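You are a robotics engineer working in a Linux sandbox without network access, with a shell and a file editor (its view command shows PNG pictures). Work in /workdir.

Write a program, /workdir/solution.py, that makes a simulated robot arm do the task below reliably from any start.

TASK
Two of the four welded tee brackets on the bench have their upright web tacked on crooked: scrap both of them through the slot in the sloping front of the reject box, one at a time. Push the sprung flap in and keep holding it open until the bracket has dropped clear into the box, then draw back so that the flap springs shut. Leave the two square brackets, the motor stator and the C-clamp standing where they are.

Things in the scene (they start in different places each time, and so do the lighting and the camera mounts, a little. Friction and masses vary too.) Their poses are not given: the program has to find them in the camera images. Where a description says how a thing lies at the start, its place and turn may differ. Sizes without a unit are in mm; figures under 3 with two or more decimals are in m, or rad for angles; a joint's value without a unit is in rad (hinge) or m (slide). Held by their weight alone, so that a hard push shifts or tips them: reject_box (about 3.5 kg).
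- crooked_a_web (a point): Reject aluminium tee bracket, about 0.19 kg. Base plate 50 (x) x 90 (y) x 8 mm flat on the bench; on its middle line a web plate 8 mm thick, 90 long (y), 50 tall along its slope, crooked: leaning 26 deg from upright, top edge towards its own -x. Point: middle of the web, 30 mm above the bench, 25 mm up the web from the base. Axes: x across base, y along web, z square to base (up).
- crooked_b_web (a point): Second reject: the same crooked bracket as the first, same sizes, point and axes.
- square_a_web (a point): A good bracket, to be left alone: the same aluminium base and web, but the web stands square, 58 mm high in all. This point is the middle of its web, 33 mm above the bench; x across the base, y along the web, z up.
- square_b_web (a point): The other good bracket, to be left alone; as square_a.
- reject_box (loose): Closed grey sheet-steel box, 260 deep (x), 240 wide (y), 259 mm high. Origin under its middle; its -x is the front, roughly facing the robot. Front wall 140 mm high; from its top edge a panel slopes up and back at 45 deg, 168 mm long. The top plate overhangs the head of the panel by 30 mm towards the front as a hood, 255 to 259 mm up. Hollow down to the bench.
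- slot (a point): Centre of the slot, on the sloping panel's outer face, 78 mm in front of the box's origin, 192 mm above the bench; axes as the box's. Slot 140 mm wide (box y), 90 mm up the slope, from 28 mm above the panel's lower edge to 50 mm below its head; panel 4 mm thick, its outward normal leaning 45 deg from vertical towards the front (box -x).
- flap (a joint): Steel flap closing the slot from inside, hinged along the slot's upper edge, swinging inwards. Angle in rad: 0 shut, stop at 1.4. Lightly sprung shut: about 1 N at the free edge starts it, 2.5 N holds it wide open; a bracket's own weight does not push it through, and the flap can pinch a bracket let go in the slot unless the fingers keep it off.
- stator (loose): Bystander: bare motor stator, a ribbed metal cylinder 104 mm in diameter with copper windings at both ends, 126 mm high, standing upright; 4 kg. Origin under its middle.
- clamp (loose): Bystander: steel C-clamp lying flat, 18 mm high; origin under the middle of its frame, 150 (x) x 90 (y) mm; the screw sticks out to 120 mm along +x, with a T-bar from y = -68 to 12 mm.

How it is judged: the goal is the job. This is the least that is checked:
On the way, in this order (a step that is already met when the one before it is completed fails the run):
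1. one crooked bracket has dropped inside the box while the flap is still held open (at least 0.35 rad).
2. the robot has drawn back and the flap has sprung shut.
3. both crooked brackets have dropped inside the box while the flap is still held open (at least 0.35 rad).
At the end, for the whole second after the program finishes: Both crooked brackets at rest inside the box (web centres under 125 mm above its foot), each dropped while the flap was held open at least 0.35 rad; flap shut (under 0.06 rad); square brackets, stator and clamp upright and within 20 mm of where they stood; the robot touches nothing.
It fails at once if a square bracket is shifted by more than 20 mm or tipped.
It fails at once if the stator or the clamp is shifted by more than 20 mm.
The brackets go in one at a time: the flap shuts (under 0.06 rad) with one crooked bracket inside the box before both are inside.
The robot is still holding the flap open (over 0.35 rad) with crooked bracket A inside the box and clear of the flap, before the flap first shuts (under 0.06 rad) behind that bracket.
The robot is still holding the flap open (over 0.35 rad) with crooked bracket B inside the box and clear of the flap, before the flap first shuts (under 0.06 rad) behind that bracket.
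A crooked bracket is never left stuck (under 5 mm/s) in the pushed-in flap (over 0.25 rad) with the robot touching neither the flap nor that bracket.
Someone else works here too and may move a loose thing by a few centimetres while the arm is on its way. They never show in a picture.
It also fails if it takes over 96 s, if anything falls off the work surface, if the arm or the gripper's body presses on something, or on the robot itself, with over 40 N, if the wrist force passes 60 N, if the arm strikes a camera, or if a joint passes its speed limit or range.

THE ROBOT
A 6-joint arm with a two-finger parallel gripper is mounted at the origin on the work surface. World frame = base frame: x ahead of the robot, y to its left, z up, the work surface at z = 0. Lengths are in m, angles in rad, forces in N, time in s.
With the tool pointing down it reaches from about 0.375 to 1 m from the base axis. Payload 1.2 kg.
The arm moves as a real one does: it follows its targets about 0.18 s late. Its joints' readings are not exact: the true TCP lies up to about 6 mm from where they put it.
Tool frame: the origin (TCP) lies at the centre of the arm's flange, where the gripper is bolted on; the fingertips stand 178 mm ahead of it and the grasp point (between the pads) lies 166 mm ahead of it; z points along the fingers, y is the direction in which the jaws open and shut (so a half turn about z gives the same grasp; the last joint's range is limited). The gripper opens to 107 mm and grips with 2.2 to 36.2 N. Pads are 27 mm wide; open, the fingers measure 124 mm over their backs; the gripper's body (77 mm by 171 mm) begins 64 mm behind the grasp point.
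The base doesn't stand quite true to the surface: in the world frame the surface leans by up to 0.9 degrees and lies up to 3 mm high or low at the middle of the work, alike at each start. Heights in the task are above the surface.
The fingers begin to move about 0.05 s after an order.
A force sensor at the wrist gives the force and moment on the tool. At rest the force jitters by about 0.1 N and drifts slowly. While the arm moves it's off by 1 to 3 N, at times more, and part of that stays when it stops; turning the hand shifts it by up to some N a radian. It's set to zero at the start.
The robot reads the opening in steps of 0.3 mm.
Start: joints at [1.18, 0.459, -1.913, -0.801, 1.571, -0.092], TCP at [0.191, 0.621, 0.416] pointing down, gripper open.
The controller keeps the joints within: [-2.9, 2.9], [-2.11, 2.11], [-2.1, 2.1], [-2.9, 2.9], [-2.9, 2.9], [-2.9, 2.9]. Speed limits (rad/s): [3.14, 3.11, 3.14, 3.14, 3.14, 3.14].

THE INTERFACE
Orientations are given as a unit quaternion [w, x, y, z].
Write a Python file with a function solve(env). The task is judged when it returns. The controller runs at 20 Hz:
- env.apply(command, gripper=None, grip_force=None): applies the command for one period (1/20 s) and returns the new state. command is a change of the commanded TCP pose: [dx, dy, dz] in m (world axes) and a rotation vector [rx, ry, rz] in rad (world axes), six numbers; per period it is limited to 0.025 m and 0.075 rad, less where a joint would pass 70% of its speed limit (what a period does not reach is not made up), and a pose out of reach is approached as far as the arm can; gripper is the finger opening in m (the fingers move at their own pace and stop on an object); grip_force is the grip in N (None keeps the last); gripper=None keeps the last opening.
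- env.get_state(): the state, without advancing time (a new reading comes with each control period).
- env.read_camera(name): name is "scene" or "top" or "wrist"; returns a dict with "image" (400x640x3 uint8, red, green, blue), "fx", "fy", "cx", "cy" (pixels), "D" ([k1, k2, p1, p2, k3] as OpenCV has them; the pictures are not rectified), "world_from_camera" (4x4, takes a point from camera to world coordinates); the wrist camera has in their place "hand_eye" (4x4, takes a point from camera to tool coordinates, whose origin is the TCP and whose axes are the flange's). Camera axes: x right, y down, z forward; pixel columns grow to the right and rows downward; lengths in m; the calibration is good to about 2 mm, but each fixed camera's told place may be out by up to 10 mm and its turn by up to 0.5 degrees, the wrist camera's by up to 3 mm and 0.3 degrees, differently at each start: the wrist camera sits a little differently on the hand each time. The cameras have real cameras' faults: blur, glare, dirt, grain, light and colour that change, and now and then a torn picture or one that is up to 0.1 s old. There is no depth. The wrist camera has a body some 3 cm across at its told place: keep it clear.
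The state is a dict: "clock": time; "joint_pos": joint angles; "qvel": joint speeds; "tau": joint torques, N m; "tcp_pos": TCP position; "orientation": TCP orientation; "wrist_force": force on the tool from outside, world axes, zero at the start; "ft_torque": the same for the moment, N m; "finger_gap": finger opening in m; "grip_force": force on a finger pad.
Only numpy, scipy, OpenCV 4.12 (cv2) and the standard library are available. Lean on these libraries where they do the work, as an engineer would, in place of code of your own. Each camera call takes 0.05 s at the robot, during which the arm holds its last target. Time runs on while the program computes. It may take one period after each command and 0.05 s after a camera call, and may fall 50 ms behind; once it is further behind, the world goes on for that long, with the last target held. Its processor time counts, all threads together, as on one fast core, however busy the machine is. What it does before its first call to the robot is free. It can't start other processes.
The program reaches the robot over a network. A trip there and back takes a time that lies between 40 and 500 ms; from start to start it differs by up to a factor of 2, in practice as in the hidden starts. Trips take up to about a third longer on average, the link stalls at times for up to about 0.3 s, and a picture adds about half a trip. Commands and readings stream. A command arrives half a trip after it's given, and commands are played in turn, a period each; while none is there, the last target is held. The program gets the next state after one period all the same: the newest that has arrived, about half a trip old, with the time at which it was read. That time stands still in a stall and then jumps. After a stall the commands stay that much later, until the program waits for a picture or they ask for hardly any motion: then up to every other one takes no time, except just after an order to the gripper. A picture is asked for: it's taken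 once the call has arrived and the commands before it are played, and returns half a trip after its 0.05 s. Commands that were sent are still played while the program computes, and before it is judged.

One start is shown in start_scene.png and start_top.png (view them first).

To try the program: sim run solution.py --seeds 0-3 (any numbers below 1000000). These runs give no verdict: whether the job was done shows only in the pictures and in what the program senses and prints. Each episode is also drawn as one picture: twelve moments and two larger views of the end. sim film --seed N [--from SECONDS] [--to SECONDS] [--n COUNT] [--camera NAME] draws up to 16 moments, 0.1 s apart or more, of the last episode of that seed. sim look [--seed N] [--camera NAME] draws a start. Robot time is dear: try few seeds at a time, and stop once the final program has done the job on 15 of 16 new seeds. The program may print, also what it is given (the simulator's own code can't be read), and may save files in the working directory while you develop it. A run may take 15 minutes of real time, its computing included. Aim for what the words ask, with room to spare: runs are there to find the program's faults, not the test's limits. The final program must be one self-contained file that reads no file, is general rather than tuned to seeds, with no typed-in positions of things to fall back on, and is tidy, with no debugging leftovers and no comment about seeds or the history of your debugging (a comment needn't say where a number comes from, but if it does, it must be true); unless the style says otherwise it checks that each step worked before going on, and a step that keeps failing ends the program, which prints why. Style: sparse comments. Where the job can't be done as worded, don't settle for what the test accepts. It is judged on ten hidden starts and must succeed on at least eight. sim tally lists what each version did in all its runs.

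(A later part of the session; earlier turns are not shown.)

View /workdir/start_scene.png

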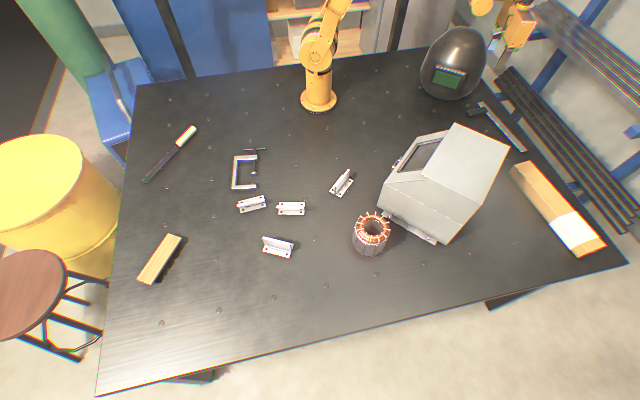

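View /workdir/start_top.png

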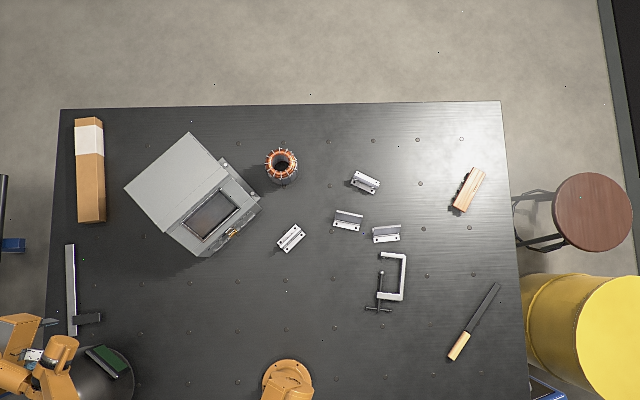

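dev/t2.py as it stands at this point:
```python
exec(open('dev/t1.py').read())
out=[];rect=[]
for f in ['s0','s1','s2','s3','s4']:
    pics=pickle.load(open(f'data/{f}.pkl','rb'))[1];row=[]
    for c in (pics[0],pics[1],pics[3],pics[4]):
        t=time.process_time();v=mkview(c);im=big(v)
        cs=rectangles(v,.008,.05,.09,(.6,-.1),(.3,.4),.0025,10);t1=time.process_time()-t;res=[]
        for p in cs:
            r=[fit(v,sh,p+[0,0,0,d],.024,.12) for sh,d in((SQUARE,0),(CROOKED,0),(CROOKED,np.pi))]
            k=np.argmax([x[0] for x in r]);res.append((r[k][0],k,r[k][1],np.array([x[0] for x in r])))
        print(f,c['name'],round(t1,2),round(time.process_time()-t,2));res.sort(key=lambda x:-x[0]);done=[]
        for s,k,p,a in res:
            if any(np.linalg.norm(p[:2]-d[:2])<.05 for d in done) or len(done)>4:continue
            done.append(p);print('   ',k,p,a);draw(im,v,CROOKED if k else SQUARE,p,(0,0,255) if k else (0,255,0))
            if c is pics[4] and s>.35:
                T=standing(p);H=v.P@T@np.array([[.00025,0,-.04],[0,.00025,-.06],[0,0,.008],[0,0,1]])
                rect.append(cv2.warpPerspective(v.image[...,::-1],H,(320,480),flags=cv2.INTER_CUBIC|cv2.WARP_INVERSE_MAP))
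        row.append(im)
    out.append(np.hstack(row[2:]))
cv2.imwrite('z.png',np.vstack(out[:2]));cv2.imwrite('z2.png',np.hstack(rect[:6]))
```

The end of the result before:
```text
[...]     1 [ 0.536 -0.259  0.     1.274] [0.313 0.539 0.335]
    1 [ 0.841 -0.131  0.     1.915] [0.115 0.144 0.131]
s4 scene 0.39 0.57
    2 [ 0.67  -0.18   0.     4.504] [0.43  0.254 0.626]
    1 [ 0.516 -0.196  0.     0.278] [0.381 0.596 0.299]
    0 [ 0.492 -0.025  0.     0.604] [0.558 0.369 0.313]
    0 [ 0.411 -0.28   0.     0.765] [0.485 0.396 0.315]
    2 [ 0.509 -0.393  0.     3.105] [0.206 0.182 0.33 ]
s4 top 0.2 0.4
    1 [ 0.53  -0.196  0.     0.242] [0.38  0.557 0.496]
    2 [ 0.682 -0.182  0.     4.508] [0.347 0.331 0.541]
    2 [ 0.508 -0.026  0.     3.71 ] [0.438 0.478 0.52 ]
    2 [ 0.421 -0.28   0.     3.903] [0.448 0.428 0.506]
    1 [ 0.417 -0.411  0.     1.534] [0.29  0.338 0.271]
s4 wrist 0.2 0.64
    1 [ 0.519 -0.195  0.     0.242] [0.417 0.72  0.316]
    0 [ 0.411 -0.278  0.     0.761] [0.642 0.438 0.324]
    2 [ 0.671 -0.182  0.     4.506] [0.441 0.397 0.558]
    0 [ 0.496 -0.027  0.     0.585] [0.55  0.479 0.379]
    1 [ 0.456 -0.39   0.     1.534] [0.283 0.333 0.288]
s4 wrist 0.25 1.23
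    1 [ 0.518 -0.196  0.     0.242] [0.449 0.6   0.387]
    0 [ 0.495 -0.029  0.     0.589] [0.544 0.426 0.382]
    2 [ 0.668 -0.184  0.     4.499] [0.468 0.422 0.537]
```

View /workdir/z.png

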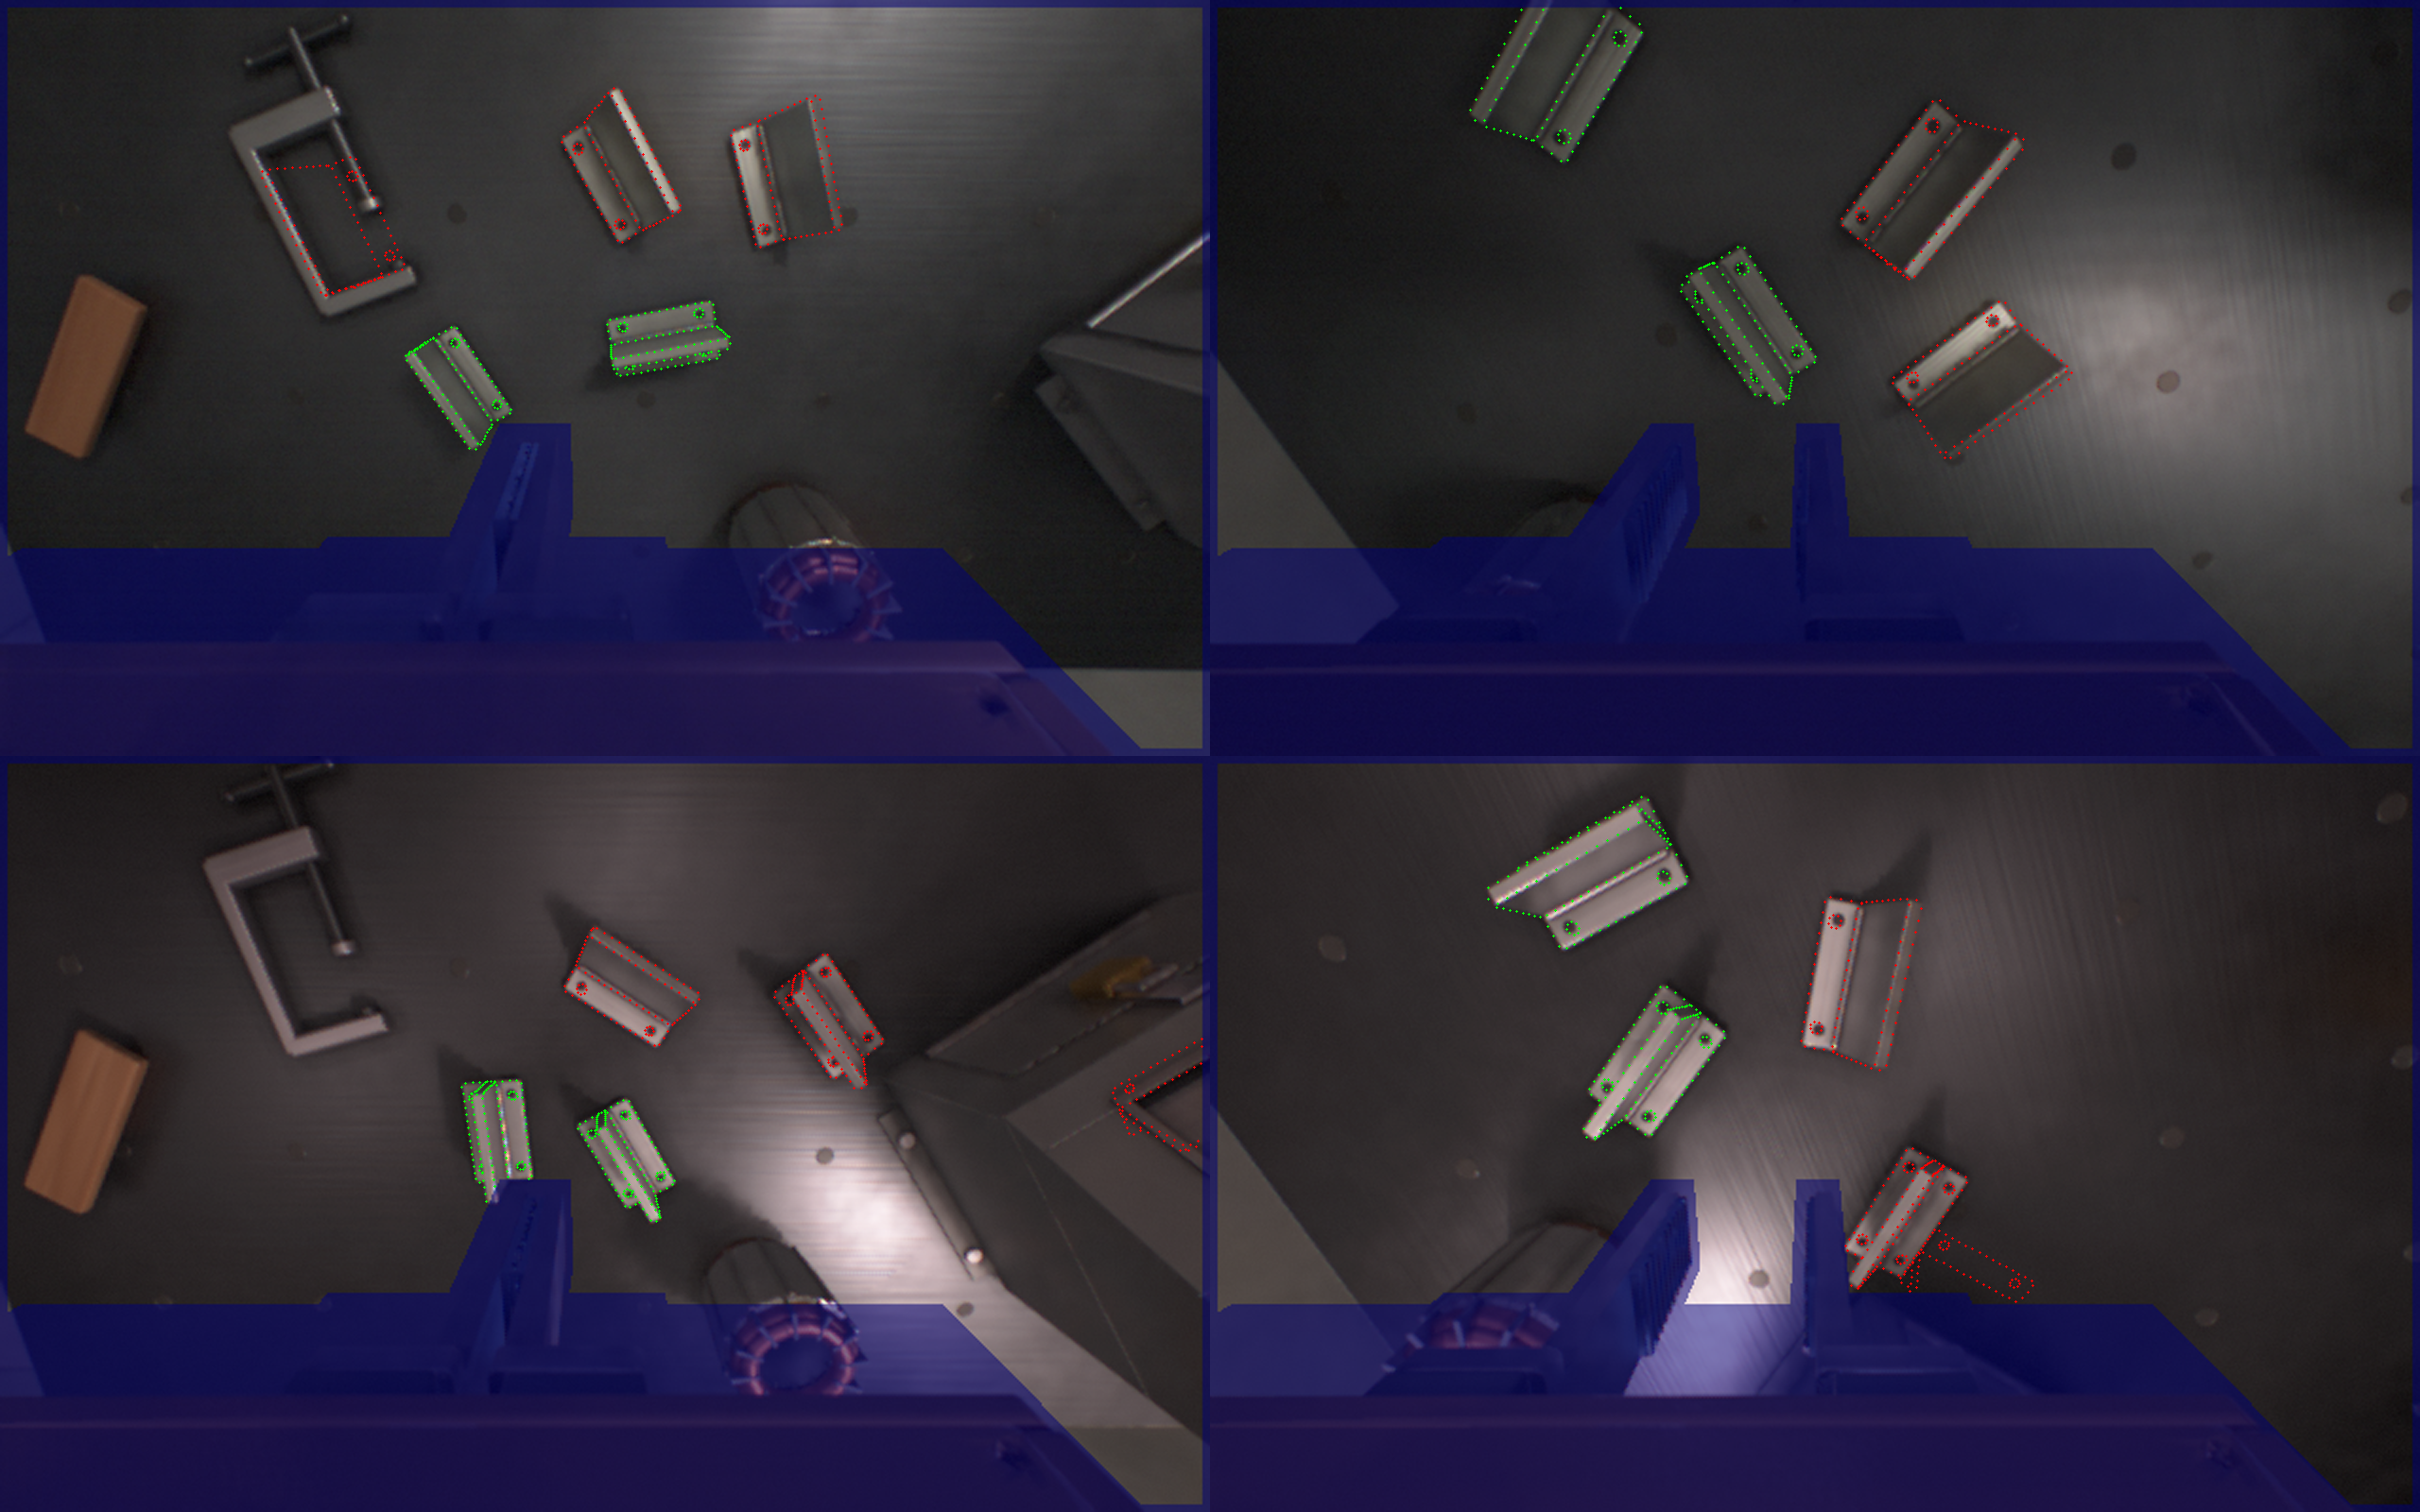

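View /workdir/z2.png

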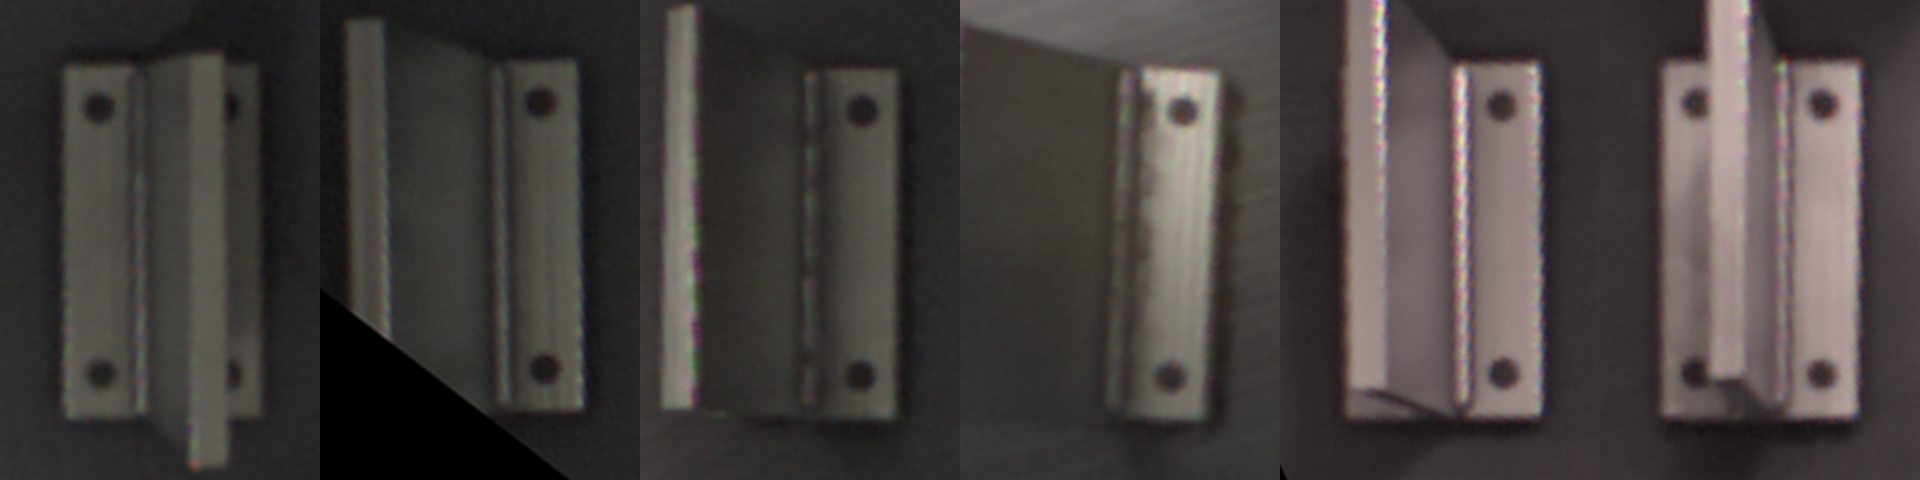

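```bash
cd /workdir; sed -i 's/^HOLE_X, HOLE_Y, HOLE_R = .*/HOLE_X, HOLE_Y, HOLE_R = 0.016, 0.034, 0.004/' dev/b_vis.py
sed -i 's/hid\[0\]=.*/hid[0]=grid([-.021,.021],[-.0855,.0855],[.04,.083])/; s/\[.1,.113\]/[.083,.102]/; s/\[.1,.178\]/[.09,.178]/g' dev/t1.py
cat > dev/t3.py <<'E'
exec(open('dev/t1.py').read())
out=[];rect=[]
for f in ['s0','s1','s2','s3','s4']:
    pics=pickle.load(open(f'data/{f}.pkl','rb'))[1];row=[]
    for c in (pics[0],pics[1]):
        t=time.process_time();v=mkview(c)
        cs=rectangles(v,.259,.171,.24,(.65,0),(.5,.8),.007,4);res=[]
        for p in cs:
            if np.cos(p[3]-np.arctan2(p[1],p[0]))<0:p[3]-=np.pi
            p[:3]=transform(standing(p),np.array([-.0445,0,0]))
            res.append(fit(v,BOX,p,.04,.08))
        res.sort(key=lambda x:-x[0]);print(f,c['name'],round(time.process_time()-t,2),[round(float(r[0]),2) for r in res],res[0][1]);b=res[0][1]
    for c in(pics[2],pics[5]):
        t=time.process_time();v=mkview(c);im=big(v);s,p=fit(v,BOX,b,.04,.1,.012,3);print('   ',s,p,time.process_time()-t,'r',np.hypot(*transform(standing(p),PANEL[:3,3])[:2]),p[3]-np.arctan2(p[1],p[0]));draw(im,v,BOX,p,(0,0,255));row.append(im)
    H=v.P@standing(p)@PANEL@np.array([[.0004,0,-.1],[0,.0004,-.14],[0,0,0],[0,0,1]])
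    rect.append(cv2.warpPerspective(np.uint8(v.grey*16),H,(500,700),flags=cv2.INTER_CUBIC|cv2.WARP_INVERSE_MAP))
    out.append(np.hstack(row))
cv2.imwrite('z.png',np.vstack(out[:3]));cv2.imwrite('z2.png',np.hstack(rect[:4]))
E
python3 dev/t3.py
```

View /workdir/z.png

View /workdir/z2.png

```text
s0 scene 0.25 [0.69, 0.33, 0.26, 0.24] [0.608 0.354 0.    0.781]
s0 top 0.46 [0.82, 0.36, 0.26, 0.25] [0.597 0.369 0.    0.771]
    0.6788198 [ 0.609  0.359 -0.005  0.774] 0.1202822939999999 r 0.6306916731362592 0.24206088186258623
    0.75681096 [ 0.605  0.363 -0.001  0.781] 0.19435124300000006 r 0.6291997420098545 0.2404712468371406
s1 scene 0.4 [0.84, 0.34, 0.16, 0.15] [0.61  0.212 0.    0.635]
s1 top 0.37 [0.63, 0.28, 0.25, 0.16] [0.61  0.207 0.    0.624]
    0.72437936 [ 0.611  0.217 -0.007  0.627] 0.1275373120000003 r 0.5734835603013902 0.2855550421666341
    0.67485017 [ 0.606  0.217 -0.004  0.624] 0.18947820299999973 r 0.5688606260841064 0.28062801653498454
s2 scene 0.39 [0.79, 0.34, 0.31, 0.18] [0.673 0.21  0.    0.434]
s2 top 0.4 [0.78, 0.42, 0.26, 0.17] [0.679 0.208 0.    0.423]
    0.7718251 [ 0.683  0.209 -0.006  0.426] 0.11661929200000021 r 0.6369737313004901 0.1296063826468435
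    0.5958212 [0.677 0.204 0.    0.42 ] 0.14576396999999996 r 0.6288806898103086 0.1270395374455784
s3 scene 0.36 [0.77, 0.42, 0.39, 0.27] [0.547 0.276 0.    0.559]
s3 top 0.19 [0.72, 0.27, 0.21, 0.15] [0.543 0.27  0.    0.561]
    0.6230425 [ 0.548  0.278 -0.006  0.545] 0.09645013900000077 r 0.5364597642847658 0.07491662337573635
    0.60505646 [ 0.543  0.275 -0.003  0.545] 0.1631465409999997 r 0.5303593102547763 0.07516433349438184
s4 scene 0.38 [0.7, 0.26, 0.25, 0.23] [0.616 0.199 0.    0.719]
s4 top 0.4 [0.73, 0.32, 0.21, 0.19] [0.635 0.196 0.    0.709]
    0.7068817 [ 0.623  0.198 -0.006  0.702] 0.09871865299999971 r 0.582108630179095 0.3952618475338263
    0.6078129 [ 0.62   0.195 -0.005  0.712] 0.14583441200000014 r 0.5787880939585345 0.4072004165188773
```

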